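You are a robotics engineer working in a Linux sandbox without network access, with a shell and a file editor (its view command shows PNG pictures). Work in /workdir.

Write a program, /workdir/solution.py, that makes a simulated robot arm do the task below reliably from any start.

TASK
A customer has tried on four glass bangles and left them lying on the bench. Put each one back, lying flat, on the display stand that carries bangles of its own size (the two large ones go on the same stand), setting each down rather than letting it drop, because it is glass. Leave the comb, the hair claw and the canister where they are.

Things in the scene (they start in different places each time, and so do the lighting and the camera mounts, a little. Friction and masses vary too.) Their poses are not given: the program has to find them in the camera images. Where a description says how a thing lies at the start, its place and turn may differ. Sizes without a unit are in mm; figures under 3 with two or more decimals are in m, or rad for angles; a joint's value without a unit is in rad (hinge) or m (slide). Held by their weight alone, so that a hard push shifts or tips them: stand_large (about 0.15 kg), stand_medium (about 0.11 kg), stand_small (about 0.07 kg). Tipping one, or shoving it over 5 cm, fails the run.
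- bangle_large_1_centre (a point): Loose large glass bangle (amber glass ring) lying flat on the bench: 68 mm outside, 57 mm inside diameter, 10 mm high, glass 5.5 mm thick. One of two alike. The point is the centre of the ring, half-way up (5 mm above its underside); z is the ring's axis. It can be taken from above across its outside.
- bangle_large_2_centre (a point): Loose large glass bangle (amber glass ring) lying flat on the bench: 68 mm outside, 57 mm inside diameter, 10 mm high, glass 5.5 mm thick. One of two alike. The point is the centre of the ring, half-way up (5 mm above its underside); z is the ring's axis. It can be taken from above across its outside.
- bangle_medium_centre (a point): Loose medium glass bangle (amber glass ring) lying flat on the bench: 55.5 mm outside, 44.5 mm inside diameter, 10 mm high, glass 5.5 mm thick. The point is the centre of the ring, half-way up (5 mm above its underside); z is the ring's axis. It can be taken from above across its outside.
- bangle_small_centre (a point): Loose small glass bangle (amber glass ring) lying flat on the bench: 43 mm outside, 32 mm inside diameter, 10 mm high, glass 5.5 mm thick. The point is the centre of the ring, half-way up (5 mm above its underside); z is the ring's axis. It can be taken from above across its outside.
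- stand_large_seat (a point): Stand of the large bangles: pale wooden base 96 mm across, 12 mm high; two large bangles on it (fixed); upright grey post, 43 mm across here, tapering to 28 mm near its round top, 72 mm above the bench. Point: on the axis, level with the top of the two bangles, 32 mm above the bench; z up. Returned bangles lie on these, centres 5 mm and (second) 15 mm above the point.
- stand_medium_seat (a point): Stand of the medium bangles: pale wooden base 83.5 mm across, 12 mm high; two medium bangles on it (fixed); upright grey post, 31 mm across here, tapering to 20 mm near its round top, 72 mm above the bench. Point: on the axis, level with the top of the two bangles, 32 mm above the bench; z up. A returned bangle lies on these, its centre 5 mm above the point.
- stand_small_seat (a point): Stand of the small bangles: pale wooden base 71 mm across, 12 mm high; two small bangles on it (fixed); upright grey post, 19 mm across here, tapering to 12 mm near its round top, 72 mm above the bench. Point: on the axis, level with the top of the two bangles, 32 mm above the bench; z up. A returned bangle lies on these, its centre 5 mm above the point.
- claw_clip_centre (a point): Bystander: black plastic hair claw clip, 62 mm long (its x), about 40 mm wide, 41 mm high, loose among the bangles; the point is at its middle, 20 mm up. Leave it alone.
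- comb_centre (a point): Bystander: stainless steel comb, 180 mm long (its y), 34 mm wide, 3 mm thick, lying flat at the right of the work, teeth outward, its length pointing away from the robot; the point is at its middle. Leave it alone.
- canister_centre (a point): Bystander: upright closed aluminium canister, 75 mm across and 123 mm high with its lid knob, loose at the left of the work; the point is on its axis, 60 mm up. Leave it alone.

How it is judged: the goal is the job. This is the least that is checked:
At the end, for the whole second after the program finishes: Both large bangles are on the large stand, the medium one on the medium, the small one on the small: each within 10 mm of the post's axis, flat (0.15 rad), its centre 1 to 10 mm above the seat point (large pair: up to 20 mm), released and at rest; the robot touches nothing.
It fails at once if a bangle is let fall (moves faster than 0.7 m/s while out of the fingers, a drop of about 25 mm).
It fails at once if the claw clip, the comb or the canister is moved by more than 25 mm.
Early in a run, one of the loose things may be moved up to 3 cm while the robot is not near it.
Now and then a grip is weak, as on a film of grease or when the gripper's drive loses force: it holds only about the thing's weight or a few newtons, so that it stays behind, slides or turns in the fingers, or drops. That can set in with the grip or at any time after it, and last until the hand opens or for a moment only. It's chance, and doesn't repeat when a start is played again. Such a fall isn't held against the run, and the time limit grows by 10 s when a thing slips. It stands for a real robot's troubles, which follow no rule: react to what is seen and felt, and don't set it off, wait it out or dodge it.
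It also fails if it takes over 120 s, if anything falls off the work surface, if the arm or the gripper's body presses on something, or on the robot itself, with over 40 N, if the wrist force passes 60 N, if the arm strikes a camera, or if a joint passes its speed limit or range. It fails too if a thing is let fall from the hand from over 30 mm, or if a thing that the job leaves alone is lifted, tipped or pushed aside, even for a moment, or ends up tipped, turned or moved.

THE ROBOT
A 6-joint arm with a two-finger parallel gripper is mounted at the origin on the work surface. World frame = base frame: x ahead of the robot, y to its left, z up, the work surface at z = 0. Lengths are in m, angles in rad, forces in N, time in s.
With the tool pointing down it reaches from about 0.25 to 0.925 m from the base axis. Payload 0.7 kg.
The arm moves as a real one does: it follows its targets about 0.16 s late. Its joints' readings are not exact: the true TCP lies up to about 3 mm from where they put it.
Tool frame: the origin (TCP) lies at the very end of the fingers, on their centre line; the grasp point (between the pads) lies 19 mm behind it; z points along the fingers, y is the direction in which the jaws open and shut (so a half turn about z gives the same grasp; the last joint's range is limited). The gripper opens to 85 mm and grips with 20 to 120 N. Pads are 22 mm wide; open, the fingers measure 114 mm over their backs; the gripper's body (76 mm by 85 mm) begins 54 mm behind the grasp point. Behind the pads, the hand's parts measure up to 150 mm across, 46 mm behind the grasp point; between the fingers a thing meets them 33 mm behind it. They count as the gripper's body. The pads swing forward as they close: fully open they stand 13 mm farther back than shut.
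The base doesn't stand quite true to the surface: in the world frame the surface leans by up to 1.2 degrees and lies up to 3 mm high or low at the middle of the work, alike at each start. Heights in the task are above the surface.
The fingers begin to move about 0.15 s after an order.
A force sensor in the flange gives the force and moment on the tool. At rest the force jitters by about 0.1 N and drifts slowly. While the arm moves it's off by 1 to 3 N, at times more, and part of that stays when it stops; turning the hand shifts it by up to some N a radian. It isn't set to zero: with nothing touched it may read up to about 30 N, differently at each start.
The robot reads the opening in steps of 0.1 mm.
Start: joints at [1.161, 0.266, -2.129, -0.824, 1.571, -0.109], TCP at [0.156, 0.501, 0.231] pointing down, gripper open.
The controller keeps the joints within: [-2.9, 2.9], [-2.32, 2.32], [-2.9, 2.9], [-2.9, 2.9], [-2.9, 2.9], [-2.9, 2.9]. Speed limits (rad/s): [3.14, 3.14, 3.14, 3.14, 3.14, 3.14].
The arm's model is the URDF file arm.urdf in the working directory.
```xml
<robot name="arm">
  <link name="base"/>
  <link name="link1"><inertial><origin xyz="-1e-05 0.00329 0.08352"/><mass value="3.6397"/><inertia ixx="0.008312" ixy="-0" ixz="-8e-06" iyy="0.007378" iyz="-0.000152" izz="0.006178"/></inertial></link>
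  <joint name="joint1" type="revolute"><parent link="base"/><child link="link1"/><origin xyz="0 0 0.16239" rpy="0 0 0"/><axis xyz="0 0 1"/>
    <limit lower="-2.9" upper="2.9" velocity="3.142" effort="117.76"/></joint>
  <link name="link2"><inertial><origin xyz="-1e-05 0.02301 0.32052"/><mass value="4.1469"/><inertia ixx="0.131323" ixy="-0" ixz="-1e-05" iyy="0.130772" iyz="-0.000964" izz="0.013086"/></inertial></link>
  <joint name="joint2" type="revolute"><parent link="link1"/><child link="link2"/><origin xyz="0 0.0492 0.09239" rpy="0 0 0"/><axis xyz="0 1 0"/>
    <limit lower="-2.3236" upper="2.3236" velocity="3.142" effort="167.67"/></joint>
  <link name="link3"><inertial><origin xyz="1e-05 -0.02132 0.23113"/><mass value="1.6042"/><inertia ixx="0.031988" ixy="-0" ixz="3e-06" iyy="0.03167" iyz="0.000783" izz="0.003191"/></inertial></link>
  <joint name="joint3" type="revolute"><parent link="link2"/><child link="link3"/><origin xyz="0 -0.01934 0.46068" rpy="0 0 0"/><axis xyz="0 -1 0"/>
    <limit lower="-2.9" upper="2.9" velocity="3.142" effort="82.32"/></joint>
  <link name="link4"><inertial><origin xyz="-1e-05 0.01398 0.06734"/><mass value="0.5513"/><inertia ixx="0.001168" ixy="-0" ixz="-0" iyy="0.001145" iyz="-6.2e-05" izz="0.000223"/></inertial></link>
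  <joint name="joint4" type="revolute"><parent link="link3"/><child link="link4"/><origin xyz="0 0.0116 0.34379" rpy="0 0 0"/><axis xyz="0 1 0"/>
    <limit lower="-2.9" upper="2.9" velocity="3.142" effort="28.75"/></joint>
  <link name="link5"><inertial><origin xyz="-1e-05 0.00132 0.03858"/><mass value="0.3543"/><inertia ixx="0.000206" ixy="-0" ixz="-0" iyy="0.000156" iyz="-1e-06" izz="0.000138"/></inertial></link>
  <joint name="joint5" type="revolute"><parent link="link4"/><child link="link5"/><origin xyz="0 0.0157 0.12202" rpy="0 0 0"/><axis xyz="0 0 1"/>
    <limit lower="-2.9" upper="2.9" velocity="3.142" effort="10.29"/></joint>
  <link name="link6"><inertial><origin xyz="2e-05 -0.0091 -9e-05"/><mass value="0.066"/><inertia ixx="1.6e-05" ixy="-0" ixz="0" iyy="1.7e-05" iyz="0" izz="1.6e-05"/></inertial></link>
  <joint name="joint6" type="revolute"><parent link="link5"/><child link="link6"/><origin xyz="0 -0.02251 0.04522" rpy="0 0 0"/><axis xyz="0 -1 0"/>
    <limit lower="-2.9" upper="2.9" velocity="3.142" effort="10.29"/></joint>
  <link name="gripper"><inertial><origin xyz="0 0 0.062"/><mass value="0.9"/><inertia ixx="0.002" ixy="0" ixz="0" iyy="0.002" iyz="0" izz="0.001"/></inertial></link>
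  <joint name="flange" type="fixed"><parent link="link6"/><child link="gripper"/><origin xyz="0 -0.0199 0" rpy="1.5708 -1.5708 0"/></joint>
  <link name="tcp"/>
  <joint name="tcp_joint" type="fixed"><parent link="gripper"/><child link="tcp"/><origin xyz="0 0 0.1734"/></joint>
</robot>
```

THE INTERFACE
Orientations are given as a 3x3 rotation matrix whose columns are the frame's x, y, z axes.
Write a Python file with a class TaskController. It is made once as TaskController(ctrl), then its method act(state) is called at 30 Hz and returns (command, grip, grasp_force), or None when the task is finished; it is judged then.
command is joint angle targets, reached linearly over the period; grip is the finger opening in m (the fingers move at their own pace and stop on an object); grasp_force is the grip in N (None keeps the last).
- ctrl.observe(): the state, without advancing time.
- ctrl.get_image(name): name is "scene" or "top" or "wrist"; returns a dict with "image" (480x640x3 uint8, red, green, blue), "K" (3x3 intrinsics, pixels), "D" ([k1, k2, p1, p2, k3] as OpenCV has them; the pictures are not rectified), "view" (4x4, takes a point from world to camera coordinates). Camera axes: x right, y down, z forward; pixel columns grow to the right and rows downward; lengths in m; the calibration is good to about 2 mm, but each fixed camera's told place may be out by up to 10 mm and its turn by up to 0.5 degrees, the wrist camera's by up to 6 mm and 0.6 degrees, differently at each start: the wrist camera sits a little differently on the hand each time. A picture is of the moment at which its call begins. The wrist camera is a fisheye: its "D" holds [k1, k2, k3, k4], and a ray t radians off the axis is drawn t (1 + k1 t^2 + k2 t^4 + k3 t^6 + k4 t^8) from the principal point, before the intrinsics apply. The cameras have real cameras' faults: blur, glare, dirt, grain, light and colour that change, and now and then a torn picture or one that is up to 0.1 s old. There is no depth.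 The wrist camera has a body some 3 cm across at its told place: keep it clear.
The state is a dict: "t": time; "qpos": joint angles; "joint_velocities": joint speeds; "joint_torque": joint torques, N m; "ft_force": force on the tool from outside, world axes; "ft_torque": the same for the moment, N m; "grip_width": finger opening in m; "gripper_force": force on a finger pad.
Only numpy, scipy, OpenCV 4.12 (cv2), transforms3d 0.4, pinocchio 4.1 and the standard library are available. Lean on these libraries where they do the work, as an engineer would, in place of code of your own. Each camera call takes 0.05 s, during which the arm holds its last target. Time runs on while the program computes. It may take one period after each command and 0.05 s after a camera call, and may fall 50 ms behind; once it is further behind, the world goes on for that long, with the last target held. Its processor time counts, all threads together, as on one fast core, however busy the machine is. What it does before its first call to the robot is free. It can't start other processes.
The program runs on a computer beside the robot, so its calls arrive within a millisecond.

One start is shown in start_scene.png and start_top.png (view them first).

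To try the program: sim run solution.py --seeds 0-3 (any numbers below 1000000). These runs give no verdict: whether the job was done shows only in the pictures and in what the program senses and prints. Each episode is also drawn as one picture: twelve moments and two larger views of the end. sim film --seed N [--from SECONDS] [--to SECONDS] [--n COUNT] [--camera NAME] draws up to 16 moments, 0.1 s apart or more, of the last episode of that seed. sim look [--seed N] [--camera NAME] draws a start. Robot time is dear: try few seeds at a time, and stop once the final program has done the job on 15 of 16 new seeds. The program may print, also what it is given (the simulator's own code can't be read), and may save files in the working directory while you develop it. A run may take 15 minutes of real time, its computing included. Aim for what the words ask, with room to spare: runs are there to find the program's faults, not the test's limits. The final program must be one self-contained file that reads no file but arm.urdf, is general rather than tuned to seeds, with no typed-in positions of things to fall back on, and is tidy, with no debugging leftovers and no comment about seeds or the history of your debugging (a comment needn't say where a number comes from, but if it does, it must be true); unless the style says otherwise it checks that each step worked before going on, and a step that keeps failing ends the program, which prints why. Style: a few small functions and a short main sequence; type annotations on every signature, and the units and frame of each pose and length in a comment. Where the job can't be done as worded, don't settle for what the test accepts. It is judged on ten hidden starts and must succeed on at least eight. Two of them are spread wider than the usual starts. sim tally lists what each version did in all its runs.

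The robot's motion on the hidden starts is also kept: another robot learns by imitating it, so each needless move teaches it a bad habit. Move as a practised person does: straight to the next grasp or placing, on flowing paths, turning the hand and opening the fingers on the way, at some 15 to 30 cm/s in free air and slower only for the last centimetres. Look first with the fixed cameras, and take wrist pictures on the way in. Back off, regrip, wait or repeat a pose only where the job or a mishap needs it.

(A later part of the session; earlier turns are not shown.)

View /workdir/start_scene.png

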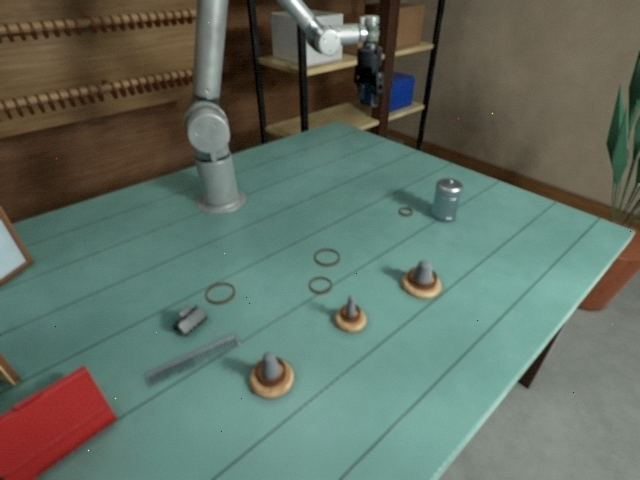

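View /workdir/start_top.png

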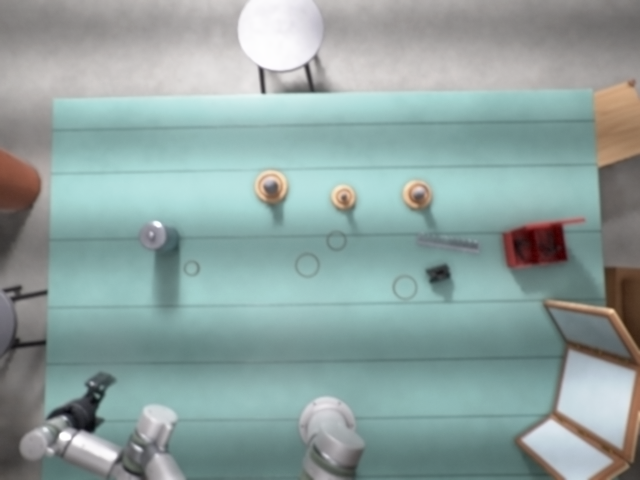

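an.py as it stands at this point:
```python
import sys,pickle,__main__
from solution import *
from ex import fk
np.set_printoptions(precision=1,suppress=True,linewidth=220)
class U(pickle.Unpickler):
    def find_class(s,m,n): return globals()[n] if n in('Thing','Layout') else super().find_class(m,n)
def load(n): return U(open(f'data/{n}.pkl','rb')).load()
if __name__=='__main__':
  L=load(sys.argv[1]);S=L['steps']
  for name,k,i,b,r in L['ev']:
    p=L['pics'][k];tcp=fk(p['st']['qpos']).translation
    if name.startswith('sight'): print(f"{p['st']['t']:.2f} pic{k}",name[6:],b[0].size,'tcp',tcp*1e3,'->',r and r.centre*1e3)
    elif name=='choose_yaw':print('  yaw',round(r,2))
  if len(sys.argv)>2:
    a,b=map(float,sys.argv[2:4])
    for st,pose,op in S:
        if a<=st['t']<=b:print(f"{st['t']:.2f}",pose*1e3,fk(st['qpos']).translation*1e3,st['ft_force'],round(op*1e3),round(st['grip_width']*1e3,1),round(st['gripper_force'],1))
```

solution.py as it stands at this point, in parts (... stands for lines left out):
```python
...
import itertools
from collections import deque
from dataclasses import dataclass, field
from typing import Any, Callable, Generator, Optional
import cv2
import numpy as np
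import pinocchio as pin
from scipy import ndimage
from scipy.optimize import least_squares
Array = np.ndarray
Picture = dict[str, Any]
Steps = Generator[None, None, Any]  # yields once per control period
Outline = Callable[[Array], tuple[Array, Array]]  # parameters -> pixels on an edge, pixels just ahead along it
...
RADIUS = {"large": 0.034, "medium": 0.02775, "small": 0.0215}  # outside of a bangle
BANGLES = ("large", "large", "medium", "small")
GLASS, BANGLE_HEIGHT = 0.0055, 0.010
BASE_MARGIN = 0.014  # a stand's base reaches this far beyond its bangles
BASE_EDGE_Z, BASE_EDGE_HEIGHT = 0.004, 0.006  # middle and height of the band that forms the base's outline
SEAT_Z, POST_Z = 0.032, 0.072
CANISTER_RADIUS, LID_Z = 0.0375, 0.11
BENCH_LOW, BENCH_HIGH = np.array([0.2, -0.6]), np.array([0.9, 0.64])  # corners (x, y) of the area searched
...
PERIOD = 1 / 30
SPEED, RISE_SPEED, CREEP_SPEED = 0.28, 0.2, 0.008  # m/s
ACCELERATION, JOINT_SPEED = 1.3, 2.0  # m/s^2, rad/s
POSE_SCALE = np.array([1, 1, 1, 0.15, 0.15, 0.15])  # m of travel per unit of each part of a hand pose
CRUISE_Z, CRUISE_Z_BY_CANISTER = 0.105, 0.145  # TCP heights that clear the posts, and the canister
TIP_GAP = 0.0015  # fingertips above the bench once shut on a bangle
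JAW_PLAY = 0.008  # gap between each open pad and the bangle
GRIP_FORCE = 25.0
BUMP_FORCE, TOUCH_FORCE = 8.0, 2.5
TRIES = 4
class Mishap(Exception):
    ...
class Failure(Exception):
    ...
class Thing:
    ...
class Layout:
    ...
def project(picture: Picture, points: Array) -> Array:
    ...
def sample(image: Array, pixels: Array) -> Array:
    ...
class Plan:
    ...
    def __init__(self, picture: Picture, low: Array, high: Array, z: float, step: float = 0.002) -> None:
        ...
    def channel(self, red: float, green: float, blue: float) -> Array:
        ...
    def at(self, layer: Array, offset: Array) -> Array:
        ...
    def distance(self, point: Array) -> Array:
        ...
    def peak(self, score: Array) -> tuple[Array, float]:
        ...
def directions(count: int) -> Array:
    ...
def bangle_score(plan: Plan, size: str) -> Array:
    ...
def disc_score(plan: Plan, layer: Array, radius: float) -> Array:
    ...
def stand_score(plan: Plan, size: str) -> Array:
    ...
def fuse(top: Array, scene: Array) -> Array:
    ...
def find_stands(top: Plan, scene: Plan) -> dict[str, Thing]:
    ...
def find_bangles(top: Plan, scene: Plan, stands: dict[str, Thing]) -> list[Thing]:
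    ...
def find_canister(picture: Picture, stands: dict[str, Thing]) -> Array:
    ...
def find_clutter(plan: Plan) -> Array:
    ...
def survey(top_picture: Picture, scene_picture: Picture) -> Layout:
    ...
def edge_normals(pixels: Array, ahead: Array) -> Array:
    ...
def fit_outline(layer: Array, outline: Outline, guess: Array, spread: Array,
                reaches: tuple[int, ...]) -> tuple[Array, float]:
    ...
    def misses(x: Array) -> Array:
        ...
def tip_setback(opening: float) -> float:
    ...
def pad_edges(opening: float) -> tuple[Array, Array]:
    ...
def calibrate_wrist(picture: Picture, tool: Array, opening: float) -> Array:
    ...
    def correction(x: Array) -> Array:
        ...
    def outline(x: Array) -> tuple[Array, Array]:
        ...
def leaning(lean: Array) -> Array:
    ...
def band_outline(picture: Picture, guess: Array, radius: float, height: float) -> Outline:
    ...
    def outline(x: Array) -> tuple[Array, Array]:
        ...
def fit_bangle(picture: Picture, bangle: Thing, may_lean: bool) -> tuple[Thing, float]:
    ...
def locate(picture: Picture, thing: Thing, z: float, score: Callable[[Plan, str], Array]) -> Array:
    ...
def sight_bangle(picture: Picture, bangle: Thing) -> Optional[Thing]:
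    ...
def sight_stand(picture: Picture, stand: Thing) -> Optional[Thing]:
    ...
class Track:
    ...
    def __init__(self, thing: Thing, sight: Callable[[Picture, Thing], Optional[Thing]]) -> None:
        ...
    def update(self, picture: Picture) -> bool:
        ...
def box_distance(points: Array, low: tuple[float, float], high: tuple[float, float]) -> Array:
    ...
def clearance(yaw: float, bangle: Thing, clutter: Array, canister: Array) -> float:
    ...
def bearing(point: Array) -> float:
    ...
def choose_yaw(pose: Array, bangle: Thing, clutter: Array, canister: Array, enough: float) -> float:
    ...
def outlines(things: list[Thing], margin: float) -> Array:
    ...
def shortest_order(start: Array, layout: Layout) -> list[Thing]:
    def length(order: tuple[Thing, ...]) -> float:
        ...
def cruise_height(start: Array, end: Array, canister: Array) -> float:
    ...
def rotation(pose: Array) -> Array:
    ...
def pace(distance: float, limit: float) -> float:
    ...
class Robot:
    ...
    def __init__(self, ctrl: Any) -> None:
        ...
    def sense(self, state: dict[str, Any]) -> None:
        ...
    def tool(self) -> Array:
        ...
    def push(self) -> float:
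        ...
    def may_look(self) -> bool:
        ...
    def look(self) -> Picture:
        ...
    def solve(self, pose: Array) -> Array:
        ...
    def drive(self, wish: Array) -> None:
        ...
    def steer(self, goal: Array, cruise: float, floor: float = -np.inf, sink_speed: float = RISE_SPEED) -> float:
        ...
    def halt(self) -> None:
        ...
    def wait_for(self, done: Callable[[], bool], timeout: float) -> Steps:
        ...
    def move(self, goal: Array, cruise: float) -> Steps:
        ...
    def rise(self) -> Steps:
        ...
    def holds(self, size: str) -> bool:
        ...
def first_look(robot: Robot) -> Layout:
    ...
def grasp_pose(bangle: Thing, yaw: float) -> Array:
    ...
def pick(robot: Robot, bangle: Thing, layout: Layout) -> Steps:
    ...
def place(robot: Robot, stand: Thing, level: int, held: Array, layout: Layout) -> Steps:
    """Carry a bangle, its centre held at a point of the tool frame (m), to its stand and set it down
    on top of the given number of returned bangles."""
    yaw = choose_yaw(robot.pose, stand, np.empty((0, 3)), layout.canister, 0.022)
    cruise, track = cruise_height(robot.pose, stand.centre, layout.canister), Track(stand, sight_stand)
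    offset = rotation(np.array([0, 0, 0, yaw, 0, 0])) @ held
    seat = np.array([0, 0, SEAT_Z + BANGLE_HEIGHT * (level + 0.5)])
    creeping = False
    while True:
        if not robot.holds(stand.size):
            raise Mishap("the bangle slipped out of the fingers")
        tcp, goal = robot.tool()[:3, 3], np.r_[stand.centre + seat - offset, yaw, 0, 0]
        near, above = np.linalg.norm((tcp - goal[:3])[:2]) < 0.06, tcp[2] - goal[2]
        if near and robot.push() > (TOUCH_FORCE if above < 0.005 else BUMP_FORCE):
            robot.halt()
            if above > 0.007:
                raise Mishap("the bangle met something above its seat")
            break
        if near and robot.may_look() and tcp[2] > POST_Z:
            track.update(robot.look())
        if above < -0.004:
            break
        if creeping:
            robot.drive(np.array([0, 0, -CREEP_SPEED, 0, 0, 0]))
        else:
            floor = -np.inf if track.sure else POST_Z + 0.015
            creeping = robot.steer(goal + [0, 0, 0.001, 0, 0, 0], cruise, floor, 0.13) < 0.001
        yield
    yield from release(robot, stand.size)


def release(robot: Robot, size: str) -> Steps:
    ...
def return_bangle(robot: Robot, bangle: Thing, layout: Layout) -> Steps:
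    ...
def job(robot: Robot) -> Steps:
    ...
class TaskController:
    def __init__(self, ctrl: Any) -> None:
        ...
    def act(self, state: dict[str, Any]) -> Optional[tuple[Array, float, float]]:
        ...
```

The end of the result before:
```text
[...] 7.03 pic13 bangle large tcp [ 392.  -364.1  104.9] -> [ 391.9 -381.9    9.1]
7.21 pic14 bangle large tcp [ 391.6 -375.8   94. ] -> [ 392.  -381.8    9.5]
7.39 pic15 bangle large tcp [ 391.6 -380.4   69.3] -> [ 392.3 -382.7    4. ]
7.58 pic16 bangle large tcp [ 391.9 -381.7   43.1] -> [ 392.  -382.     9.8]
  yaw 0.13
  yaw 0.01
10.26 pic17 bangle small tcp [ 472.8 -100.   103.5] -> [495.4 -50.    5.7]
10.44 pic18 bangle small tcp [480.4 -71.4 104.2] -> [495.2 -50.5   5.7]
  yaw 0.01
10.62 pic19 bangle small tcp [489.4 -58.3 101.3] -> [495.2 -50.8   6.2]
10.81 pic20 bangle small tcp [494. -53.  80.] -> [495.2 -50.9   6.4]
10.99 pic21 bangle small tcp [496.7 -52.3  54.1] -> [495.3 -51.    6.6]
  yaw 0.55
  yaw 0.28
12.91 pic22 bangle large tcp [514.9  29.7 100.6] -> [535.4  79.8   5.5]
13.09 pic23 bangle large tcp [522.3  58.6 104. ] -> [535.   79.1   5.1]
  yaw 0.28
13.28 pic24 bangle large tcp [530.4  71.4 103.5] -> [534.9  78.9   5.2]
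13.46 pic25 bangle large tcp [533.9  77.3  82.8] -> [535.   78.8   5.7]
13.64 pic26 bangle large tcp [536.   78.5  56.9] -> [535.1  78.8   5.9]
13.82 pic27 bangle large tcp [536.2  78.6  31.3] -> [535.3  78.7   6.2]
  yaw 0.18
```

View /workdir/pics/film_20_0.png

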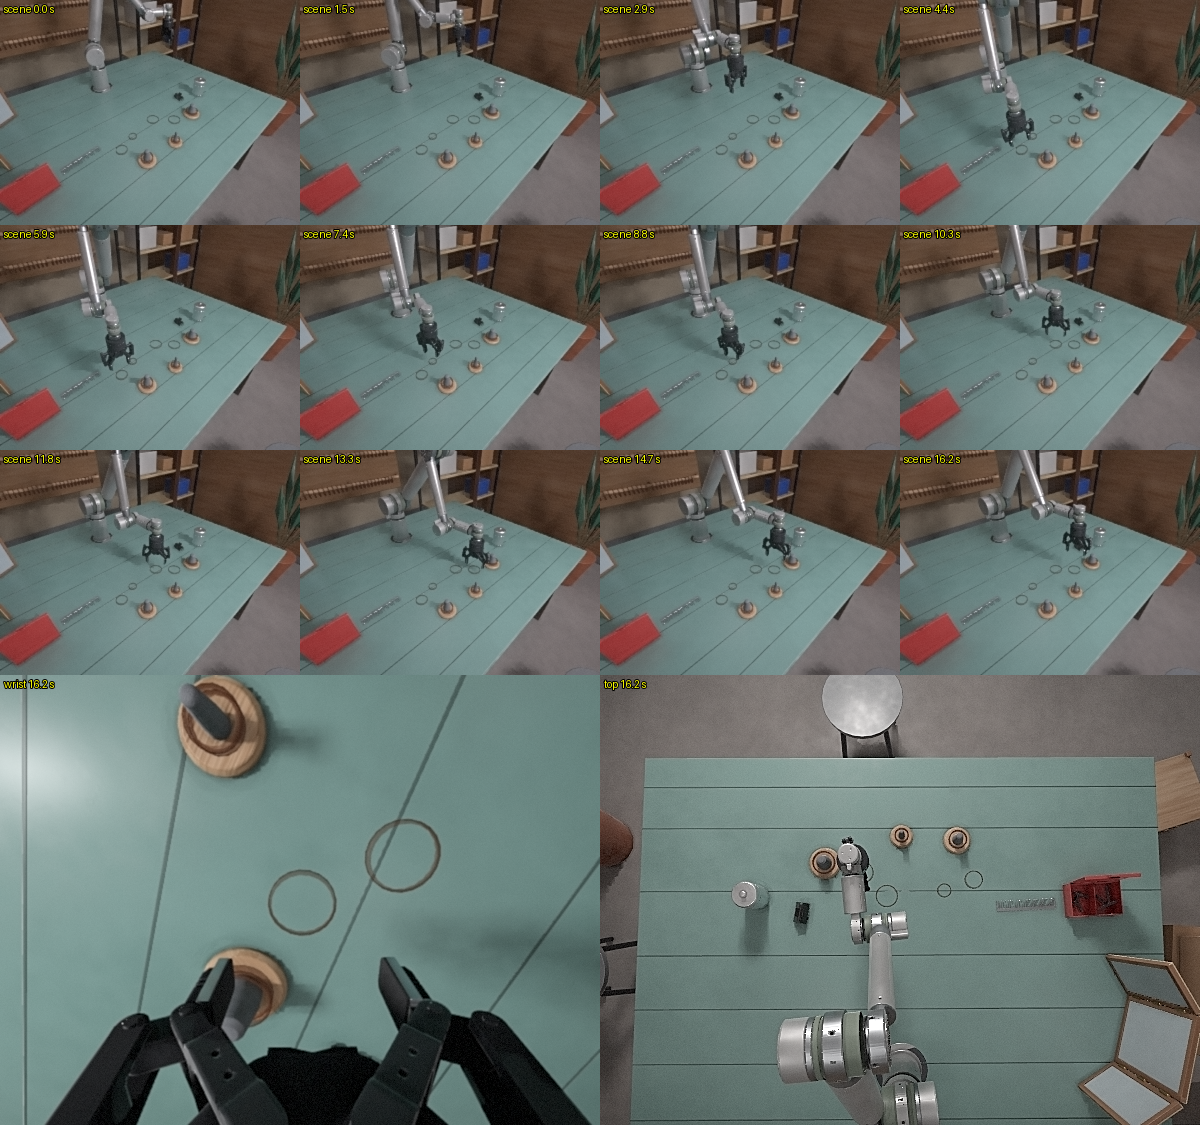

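```bash
cd /workdir; sed -i 's/        if above < -0.004:/        if creeping and above < -0.004:/' solution.py
cat >> devtail.py <<'E'
_rel=release
def release(robot,size):
    _LOG['ev'].append(('release',len(_LOG['pics'])-1,len(_LOG['steps']),size,robot.tool()[:3,3].copy()))
    return (yield from _rel(robot,size))
E
python3 - <<'E'
s=open('an.py').read()
s=s.replace("    elif name=='choose_yaw'","    elif name=='release':print('  RELEASE',b,round(S[i][0]['t'],2),r*1e3,'Fz',np.array([x[0]['ft_force'][2] for x in S[i-3:i+12]])-S[i-8][0]['ft_force'][2])\n    elif name=='choose_yaw'")
open('an.py','w').write(s)
E
cat solution.py devtail.py > dev.py; sim run dev.py --seeds 0-2 | tee run.txt; for r in $(grep -o 'r[0-9]\{5,\}' run.txt); do python3 an.py $r | grep -v 'bangle\|yaw'; done
```

```text
seed 0: ran (28.07 s, 0.5 s of it while the program computed)
  peaks (forces smoothed over 0.04 s; joint_speed as a share of its limit): {'wrist_N': 7.01, 'joint_speed': 0.42}
  printed:
    26.8 s: all bangles are back
    LOG r22659693
seed 1: ran (27.49 s, 0.33 s of it while the program computed)
  peaks (forces smoothed over 0.04 s; joint_speed as a share of its limit): {'wrist_N': 6.79, 'joint_speed': 0.25}
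  printed:
    26.2 s: all bangles are back
    LOG r22660252
seed 2: ran (25.72 s, 0.33 s of it while the program computed)
  peaks (forces smoothed over 0.04 s; joint_speed as a share of its limit): {'wrist_N': 6.36, 'joint_speed': 0.25}
  printed:
    24.4 s: all bangles are back
    LOG r22658254
seed 0 drawn, picture: /workdir/pics/film_23_0.png
seed 1 drawn, picture: /workdir/pics/film_23_1.png
seed 2 drawn, picture: /workdir/pics/film_23_2.png
3 run
6.38 pic9 stand medium tcp [ 642.6 -197.   106.3] -> None
6.57 pic10 stand medium tcp [ 667.2 -186.8  107.2] -> None
6.75 pic11 stand medium tcp [ 681.7 -179.8  105.8] -> [ 689.9 -171.5    1.2]
6.93 pic12 stand medium tcp [ 688.  -174.2   95.3] -> [ 689.6 -171.5    0.2]
7.12 pic13 stand medium tcp [ 690.1 -172.2   88.1] -> [ 689.7 -171.5   -0.1]
7.30 pic14 stand medium tcp [ 692.3 -172.4   74.9] -> [ 689.6 -171.6   -0.2]
  RELEASE medium 8.38 [ 690.5 -171.7   28.6] Fz [-0.2  0.1  0.5  2.7  3.2  4.1  3.7  3.3 -0.2  0.5 -0.3  0.3 -0.2  0.7 -0.3]
12.63 pic22 stand small tcp [665.2 -38.1 107.1] -> None
12.82 pic23 stand small tcp [686.  -21.9 106.8] -> [702.2  -2.6  -0.7]
13.00 pic24 stand small tcp [697.7 -10.9 105.1] -> [702.3  -2.6  -0.6]
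13.18 pic25 stand small tcp [700.5  -4.7  93.7] -> [702.3  -2.6  -1.2]
13.37 pic26 stand small tcp [702.5  -3.   77.9] -> [702.2  -2.6  -1. ]
  RELEASE small 14.62 [702.2  -2.4  28.3] Fz [-0.1 -0.  -0.6  2.5  2.9  3.4  3.5  3.4 -0.1  0.4 -0.6  0.2 -0.5 -0.  -0.5]
18.72 pic33 stand large tcp [599.8 184.7 106.7] -> [620.  231.4   0.4]
18.90 pic34 stand large tcp [612.7 208.4 106.3] -> [620.  231.5  -0.2]
19.08 pic35 stand large tcp [617.8 221.8 104.7] -> [618.5 232.   -3.3]
19.27 pic36 stand large tcp [618.8 228.6  90.8] -> [620.  232.1  -3.2]
19.45 pic37 stand large tcp [619.9 230.9  73.8] -> None
  RELEASE large 20.3 [620.  232.2  25.3] Fz [ 0.5  0.1  2.5  3.9  5.4  5.9  5.2  5.3  0.1  1.1  0.3  0.4  0.9  0.3 -0.6]
23.95 pic45 stand large tcp [606.9 174.6  99. ] -> [619.7 230.9  -0.2]
24.13 pic46 stand large tcp [614.1 202.2 106.1] -> [619.8 231.3  -0. ]
24.32 pic47 stand large tcp [617.2 218.6 105.1] -> [619.8 231.3   0.5]
24.50 pic48 stand large tcp [618.4 227.1  94.7] -> [619.8 231.3   0.5]
24.68 pic49 stand large tcp [619.5 230.1  77.8] -> [619.8 231.2   0.5]
  RELEASE large 25.9 [620.1 231.2  34.9] Fz [-0.1  0.2  0.1  3.6  4.4  5.2  4.7  4.9  0.4  1.3 -0.6  0.5  0.2  0.3 -0.5]
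5.62 pic10 stand medium tcp [ 556.2 -105.7  106.6] -> [ 587.5 -171.4   -1.6]
5.81 pic11 stand medium tcp [ 567.9 -131.   106.1] -> [ 587.5 -170.7   -1.6]
5.99 pic12 stand medium tcp [ 577.  -149.3  105.4] -> [ 587.5 -170.4   -1.4]
6.17 pic13 stand medium tcp [ 583.3 -161.9  104.2] -> [ 587.3 -170.1   -1.5]
6.36 pic14 stand medium tcp [ 585.7 -167.8   90.7] -> [ 587.3 -170.1   -1.1]
6.54 pic15 stand medium tcp [ 587.3 -169.8   73.8] -> [ 587.4 -170.2   -1.2]
  RELEASE medium 7.19 [ 587.9 -170.4   31.3] Fz [ 0.1  0.8  0.   3.5  3.8  4.4  4.4  4.2  0.6  1.1  0.4  0.8  0.9  0.6 -0.4]
12.78 pic23 stand large tcp [644.2 -13.4 105.6] -> [683.3  20.1  -2.5]
12.96 pic24 stand large tcp [659.4   9.2 105.4] -> [683.   19.8  -3.1]
13.14 pic25 stand large tcp [672.4  17.9 104.4] -> [682.8  19.7  -2.6]
13.32 pic26 stand large tcp [679.   19.2  90.7] -> [682.6  19.6  -2.6]
13.51 pic27 stand large tcp [681.9  19.6  73.6] -> [682.5  19.5  -3. ]
  RELEASE large 14.36 [684.2  19.6  26. ] Fz [ 0.1  0.3  2.5  3.4  4.3  4.5  4.3  5.1 -0.4  0.5 -0.4 -0.1  0.1  0.  -0.8]
18.73 pic34 stand small tcp [506.2 186.4 106.7] -> [512.7 231.5  -1.8]
18.91 pic35 stand small tcp [506.7 213.4 106.2] -> [512.6 231.   -2.2]
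19.09 pic36 stand small tcp [509.1 226.  100. ] -> [512.5 230.6  -2.3]
19.27 pic37 stand small tcp [511.2 229.4  83.3] -> [512.4 230.6  -2.1]
  RELEASE small 19.99 [513.  230.8  32.6] Fz [ 0.1 -0.1  2.6  4.1  4.7  5.7  5.1  5.3  0.5  1.1  1.2  0.5  0.5  0.8 -0.3]
23.77 pic45 stand large tcp [630.7  41.  106.1] -> [683.4  19.3  -2. ]
23.96 pic46 stand large tcp [656.4  30.2 106.5] -> [683.1  19.6  -2.9]
24.14 pic47 stand large tcp [671.5  24.3 106.1] -> [682.7  19.7  -2.7]
24.32 pic48 stand large tcp [678.9  21.2  95.2] -> [682.5  19.6  -2.7]
24.51 pic49 stand large tcp [681.8  20.1  77.7] -> [682.6  19.6  -2.5]
  RELEASE large 25.32 [684.1  19.6  35.9] Fz [ 0.7  0.9  0.8  3.8  3.7  4.5  4.4  4.3  0.3  0.9  0.3  0.7  0.7  0.9 -0.3]
4.97 pic9 stand small tcp [599.4 116.  106.7] -> [641.1  80.2  -2.1]
5.16 pic10 stand small tcp [621.9  98.8 106.3] -> [640.2  79.8  -6.5]
5.34 pic11 stand small tcp [633.   88.7 105.3] -> [640.2  80.5  -4. ]
5.53 pic12 stand small tcp [637.3  82.8  96. ] -> [640.   80.6  -4.1]
5.71 pic13 stand small tcp [639.7  80.9  79.4] -> [640.   80.7  -3.6]
  RELEASE small 6.42 [640.5  80.6  31.1] Fz [ 0.1  1.5  2.4  3.2  3.5  3.4  2.6  2.5  0.1  1.   0.4  0.2  0.6  0.3 -0.7]
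10.62 pic20 stand medium tcp [ 528.3 -183.   106.4] -> [ 531.8 -246.7    1.8]
10.81 pic21 stand medium tcp [ 533.2 -211.4  105.9] -> [ 531.7 -246.3    0.8]
10.99 pic22 stand medium tcp [ 533.  -230.1  105.3] -> [ 531.7 -245.9    0.8]
11.18 pic23 stand medium tcp [ 531.7 -240.7   98.7] -> [ 531.7 -245.9    0.5]
11.36 pic24 stand medium tcp [ 532.3 -245.2   82.7] -> [ 531.7 -245.8   -0. ]
  RELEASE medium 12.04 [ 532.  -246.    33.1] Fz [ 0.1  0.3  0.3  3.3  3.4  4.   3.9  4.  -0.6  0.6  0.2 -0.3  0.2  0.3 -0.8]
16.91 pic31 stand large tcp [616.2 152.1 106.4] -> [638.8 199.9  -1.6]
17.09 pic32 stand large tcp [630.4 175.2 106. ] -> [638.2 199.5  -1.9]
17.27 pic33 stand large tcp [636.1 189.6 103.1] -> [638.  199.4  -1.9]
17.46 pic34 stand large tcp [637.1 196.6  87.4] -> [637.9 199.3  -2.3]
  RELEASE large 18.44 [638.5 199.6  26.2] Fz [-0.1  0.1  0.5  3.6  3.5  4.   4.5  4.3 -0.1  0.7 -0.   0.2  0.7  0.2 -0.4]
22.01 pic41 stand large tcp [583.9 174.5 104.1] -> [639.4 199.7  -0.6]
22.19 pic42 stand large tcp [610.8 184.1 106.2] -> [638.8 200.   -8.6]
22.38 pic43 stand large tcp [626.8 190.5 106.2] -> [638.2 199.5  -2.1]
22.56 pic44 stand large tcp [634.3 196.4  97. ] -> [637.9 199.3  -2.7]
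22.74 pic45 stand large tcp [637.1 198.7  79.6] -> [638.  199.3  -2.5]
  RELEASE large 23.56 [639.1 199.6  36.1] Fz [-0.   0.1  0.   2.6  3.6  3.7  3.6  3.7 -0.3  0.6  0.1 -0.1  0.6  0.4 -1.1]
```

View /workdir/pics/film_23_0.png

```bash
cd /workdir; python3 an.py r22659693 19.3 21.2 | tail -55;python3 an.py r22659693 | grep -v stand; python3 - <<'E'
from an import *
L=load('r22659693');M=load('r22658254')
ims=[L['pics'][k]['image'] for k in(9,10,14,22,35,37)]+[M['pics'][k]['image'] for k in(10,42,45)]
cv2.imwrite('o.png',np.vstack([np.hstack(ims[i:i+3]) for i in(0,3,6)])[...,::-1])
E
```

View /workdir/o.png

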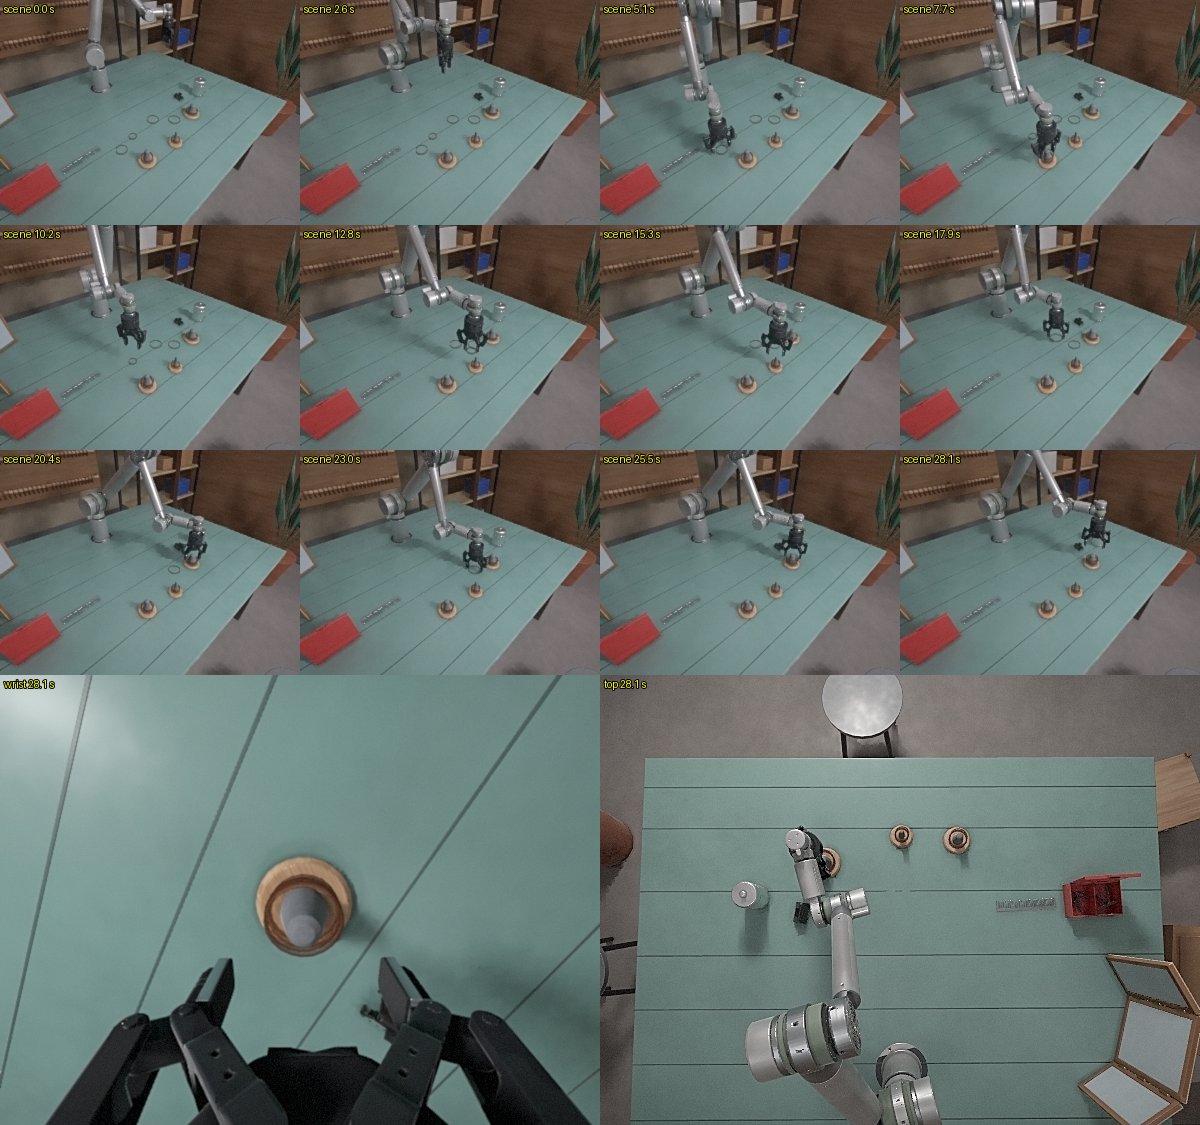

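```text
19.35 [ 619.7  231.6   66.3 -650.5    0.     0. ] [619.3 229.9  82.4] [ 12.1  -0.4 -22.5] 58 66.8 28.1
19.38 [ 619.6  231.8   61.9 -650.4    0.     0. ] [619.3 230.2  79.3] [ 11.8   0.1 -21.7] 58 66.8 28.1
19.42 [ 619.5  231.9   57.6 -650.3    0.     0. ] [619.5 230.5  76.5] [ 12.1  -0.2 -21.1] 58 66.8 28.1
19.45 [ 619.5  232.    53.3 -650.3    0.     0. ] [619.9 230.9  73.8] [ 11.7   0.3 -20.6] 58 66.8 28.1
19.53 [ 619.5  232.    48.9 -650.3    0.     0. ] [620.7 231.6  65.9] [ 12.1  -0.1 -21.4] 58 66.8 28.1
19.57 [ 619.4  232.    44.8 -650.2    0.     0. ] [620.7 231.8  63. ] [ 12.3  -0.5 -21.2] 58 66.8 28.1
19.60 [ 619.4  232.1   41.1 -650.2    0.     0. ] [620.9 232.   60.3] [ 12.5   0.2 -21.4] 58 66.8 28.1
19.63 [ 619.4  232.1   37.9 -650.2    0.     0. ] [621.2 232.2  57.6] [ 12.    0.6 -20.7] 58 66.8 28.1
19.67 [ 619.4  232.1   35.2 -650.2    0.     0. ] [621.5 232.3  54.6] [ 11.8   0.4 -21.3] 58 66.8 28.1
19.70 [ 619.4  232.1   32.9 -650.2    0.     0. ] [621.7 232.5  51.3] [ 12.4  -0.4 -21.7] 58 66.8 28.1
19.73 [ 619.4  232.1   31.  -650.2    0.     0. ] [621.7 232.6  47.8] [ 12.1   0.1 -20.7] 58 66.8 28.1
19.77 [ 619.4  232.1   29.5 -650.2    0.     0. ] [621.5 232.5  44.2] [ 12.5  -0.2 -21.1] 58 66.8 28.1
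19.80 [ 619.4  232.1   28.3 -650.2    0.     0. ] [621.1 232.4  40.7] [ 12.    0.5 -21.4] 58 66.8 28.1
19.83 [ 619.4  232.1   27.4 -650.2    0.     0. ] [620.7 232.3  37.6] [ 11.8  -0.1 -22. ] 58 66.8 28.1
19.87 [ 619.4  232.1   26.8 -650.2    0.     0. ] [620.3 232.3  34.8] [ 11.7  -0.9 -22. ] 58 66.8 28.1
19.90 [ 619.4  232.1   26.3 -650.2    0.     0. ] [620.1 232.2  32.6] [ 11.4  -0.2 -21.5] 58 66.8 28.1
19.93 [ 619.4  232.1   26.  -650.2    0.     0. ] [619.9 232.2  30.8] [ 12.    0.1 -21.8] 58 66.8 28.1
19.97 [ 619.4  232.1   25.7 -650.2    0.     0. ] [619.8 232.1  29.4] [ 12.3  -0.5 -21.1] 58 66.8 28.1
20.00 [ 619.4  232.1   25.5 -650.2    0.     0. ] [619.7 232.1  28.3] [ 12.3   0.2 -21.4] 58 66.8 28.1
20.03 [ 619.4  232.1   25.2 -650.2    0.     0. ] [619.7 232.1  27.6] [ 12.3  -0.1 -21.4] 58 66.8 28.1
20.07 [ 619.4  232.1   24.9 -650.2    0.     0. ] [619.7 232.1  27. ] [ 12.5   0.  -21.5] 58 66.8 28.1
20.10 [ 619.4  232.1   24.7 -650.2    0.     0. ] [619.7 232.1  26.6] [ 12.1  -0.1 -21.1] 58 66.8 28.1
20.13 [ 619.4  232.1   24.4 -650.2    0.     0. ] [619.7 232.2  26.3] [ 12.1   0.1 -21. ] 58 66.8 28.1
20.17 [ 619.4  232.1   24.1 -650.2    0.     0. ] [619.7 232.2  26. ] [ 12.1   0.  -20.9] 58 66.8 28.1
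20.20 [ 619.4  232.1   23.9 -650.2    0.     0. ] [619.8 232.2  25.8] [ 12.4  -0.2 -20.9] 58 66.8 28.1
20.23 [ 619.4  232.1   23.6 -650.2    0.     0. ] [619.7 232.2  25.5] [ 12.2  -0.2 -21.3] 58 66.8 28.1
20.27 [ 619.4  232.1   23.3 -650.2    0.     0. ] [619.8 232.2  25.3] [ 12.   -0.  -18.9] 58 66.8 28.3
20.30 [ 619.4  232.1   25.3 -650.2    0.     0. ] [620.  232.2  25.3] [ 11.9  -0.1 -17.4] 84 66.8 28.4
20.33 [ 619.4  232.1   25.3 -650.2    0.     0. ] [620.1 232.3  25.3] [ 11.9  -0.1 -16. ] 84 66.8 28.5
20.37 [ 619.4  232.1   25.3 -650.2    0.     0. ] [620.2 232.3  25.3] [ 11.7  -0.5 -15.4] 84 66.8 28.5
20.40 [ 619.4  232.1   25.3 -650.2    0.     0. ] [620.2 232.3  25.3] [ 11.8  -0.4 -16.1] 84 66.8 28.5
20.43 [ 619.4  232.1   25.3 -650.2    0.     0. ] [620.2 232.3  25.3] [ 12.4  -0.5 -16.1] 84 66.8 28.5
20.47 [ 619.4  232.1   25.3 -650.2    0.     0. ] [620.1 232.3  25.1] [ 11.9  -0.6 -21.2] 84 68.2 3.8
20.50 [ 619.4  232.1   25.3 -650.2    0.     0. ] [620.  232.3  25.1] [ 12.7  -0.2 -20.2] 84 72.6 0.0
20.53 [ 619.4  232.1   26.7 -650.2    0.     0. ] [619.9 232.2  25. ] [ 12.7  -0.1 -21.1] 84 77.1 0.0
20.57 [ 619.4  232.1   29.6 -650.2    0.     0. ] [619.8 232.2  24.9] [ 12.4  -0.1 -21. ] 84 81.4 0.0
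20.60 [ 619.4  232.1   34.  -650.2    0.     0. ] [619.7 232.2  24.8] [ 12.8  -0.2 -20.4] 84 83.8 0.0
20.63 [ 619.4  232.1   39.7 -650.2    0.     0. ] [619.4 232.1  24.6] [ 12.6  -0.5 -21.1] 84 84.0 0.0
20.67 [ 619.4  232.1   46.4 -650.2    0.     0. ] [618.9 231.9  24.3] [ 12.6   0.1 -22. ] 84 84.0 0.0
20.70 [ 619.4  232.1   53.1 -650.2    0.     0. ] [618.1 231.7  24.6] [ 12.6   0.2 -22.6] 84 84.0 0.0
20.73 [ 619.4  232.1   59.7 -650.2    0.     0. ] [617.4 231.5  26.4] [ 11.5   0.3 -22.9] 84 84.0 0.0
20.77 [ 619.4  232.1   66.  -650.2    0.     0. ] [617.2 231.5  29.9] [ 11.4   0.  -23. ] 84 84.0 0.0
20.80 [ 619.   231.1   72.  -656.1    0.     0. ] [617.3 231.5  34.9] [ 11.8  -0.7 -22.2] 84 84.0 0.0
20.83 [ 618.2  229.    77.8 -667.8    0.     0. ] [617.5 231.5  40.8] [ 12.   -0.3 -21.1] 84 84.0 0.0
20.87 [ 616.9  225.9   83.1 -685.3    0.     0. ] [617.6 231.6  47.2] [ 12.4  -0.  -21.7] 84 84.0 0.0
20.90 [ 615.3  221.9   87.9 -708.3    0.     0. ] [617.7 231.6  53.7] [ 12.3  -0.3 -22.3] 84 84.0 0.0
20.93 [ 613.3  216.9   92.  -736.7    0.     0. ] [617.8 231.6  60.2] [ 12.3  -0.5 -21.7] 84 84.0 0.0
20.97 [ 611.   211.    95.4 -769.9    0.     0. ] [617.5 231.6  66.6] [ 13.   -0.6 -21.7] 84 84.0 0.0
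21.00 [ 608.4  204.4   97.6 -807.3    0.     0. ] [616.6 230.8  72.6] [ 11.7   0.4 -20.8] 84 84.0 0.0
21.03 [ 605.7  197.7   99.5 -845.1    0.     0. ] [615.3 229.   78.1] [ 11.9   0.8 -21.1] 84 84.0 0.0
21.07 [ 603.1  191.   101.  -883.2    0.     0. ] [613.8 225.9  83. ] [ 12.7   0.1 -20.5] 84 84.0 0.0
21.10 [ 600.4  184.3  102.2 -921.2    0.     0. ] [612.  221.8  87.3] [ 12.6   0.6 -20.3] 84 84.0 0.0
21.13 [ 597.9  178.   103.1 -956.9    0.     0. ] [610.  216.8  90.9] [ 12.3   0.7 -20.3] 84 84.0 0.0
21.17 [ 595.6  172.2  103.7 -990.2    0.     0. ] [607.5 211.1  93.7] [ 12.5  -0.5 -20.1] 84 84.0 0.0
21.20 [  593.4   166.7   104.2 -1021.1     0.      0. ] [604.6 204.9  95.7] [ 11.6  -1.2 -20. ] 84 84.0 0.0
  yaw -0.19
3.78 pic3 bangle medium tcp [ 539.4 -164.5  141.5] -> [ 566.1 -221.8    4.5]
3.97 pic4 bangle medium tcp [ 553.7 -191.2  128.6] -> [ 566.1 -221.3    4.6]
  yaw -0.19
4.15 pic5 bangle medium tcp [ 560.2 -207.2  116.2] -> [ 566.  -221.1    4.7]
4.33 pic6 bangle medium tcp [ 564.1 -216.6   94.2] -> [ 566.2 -221.1    5.1]
4.52 pic7 bangle medium tcp [ 565.6 -220.    67.6] -> [ 566.3 -221.3    5.3]
4.70 pic8 bangle medium tcp [ 566.3 -221.    41.5] -> [ 566.4 -221.5    5.6]
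  yaw -0.06
  RELEASE medium 8.38 [ 690.5 -171.7   28.6] Fz [-0.2  0.1  0.5  2.7  3.2  4.1  3.7  3.3 -0.2  0.5 -0.3  0.3 -0.2  0.7 -0.3]
  yaw -1.22
9.58 pic15 bangle small tcp [ 603.9 -142.7  103.2] -> [ 533.4 -130.9    5.1]
9.77 pic16 bangle small tcp [ 578.4 -135.8  103.7] -> [ 533.1 -130.3    4.1]
  yaw -1.22
9.95 pic17 bangle small tcp [ 559.3 -131.6  103.7] -> [ 533.3 -130.3    3.9]
10.13 pic18 bangle small tcp [ 546.3 -128.7  103.5] -> [ 533.5 -130.3    3.7]
10.32 pic19 bangle small tcp [ 539.7 -128.    97.7] -> [ 533.6 -130.4    4. ]
10.50 pic20 bangle small tcp [ 536.2 -127.6   73.1] -> [ 533.6 -130.6    4.2]
10.68 pic21 bangle small tcp [ 535.4 -127.4   46.6] -> [ 533.6 -130.8    4.8]
  yaw -0.99
  RELEASE small 14.62 [702.2  -2.4  28.3] Fz [-0.1 -0.  -0.6  2.5  2.9  3.4  3.5  3.4 -0.1  0.4 -0.6  0.2 -0.5 -0.  -0.5]
  yaw -0.92
15.78 pic27 bangle large tcp [580.1  19.9 103. ] -> [517.   44.3   4.8]
15.97 pic28 bangle large tcp [549.1  26.5 103.7] -> [516.8  44.1   4.8]
  yaw -0.92
16.15 pic29 bangle large tcp [532.4  35.  103.8] -> [516.6  44.1   4.5]
16.33 pic30 bangle large tcp [523.7  41.3  97.7] -> [516.7  43.9   4.8]
16.52 pic31 bangle large tcp [519.4  43.5  73.2] -> [516.7  43.7   5.2]
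16.70 pic32 bangle large tcp [518.3  43.9  46.6] -> [516.7  43.4   5.6]
  yaw -0.65
  RELEASE large 20.3 [620.  232.2  25.3] Fz [ 0.5  0.1  2.5  3.9  5.4  5.9  5.2  5.3  0.1  1.1  0.3  0.4  0.9  0.3 -0.6]
  yaw -1.24
21.27 pic38 bangle large tcp [599.4 192.2  98.7] -> [587.7 116.5   1.7]
21.45 pic39 bangle large tcp [590.2 165.7 102.5] -> [588.5 117.1   1.9]
  yaw -1.24
21.63 pic40 bangle large tcp [587.9 145.2 103.3] -> [588.9 117.5   2.2]
21.82 pic41 bangle large tcp [589.  129.3 103.2] -> [589.1 117.8   2.3]
22.00 pic42 bangle large tcp [589.7 120.7  85.7] -> [589.1 117.7   3. ]
22.18 pic43 bangle large tcp [589.4 118.4  58.5] -> [589.  117.7   3.1]
22.37 pic44 bangle large tcp [589.3 117.9  32.4] -> [588.9 117.4   3.8]
  yaw -1.08
  RELEASE large 25.9 [620.1 231.2  34.9] Fz [-0.1  0.2  0.1  3.6  4.4  5.2  4.7  4.9  0.4  1.3 -0.6  0.5  0.2  0.3 -0.5]
```

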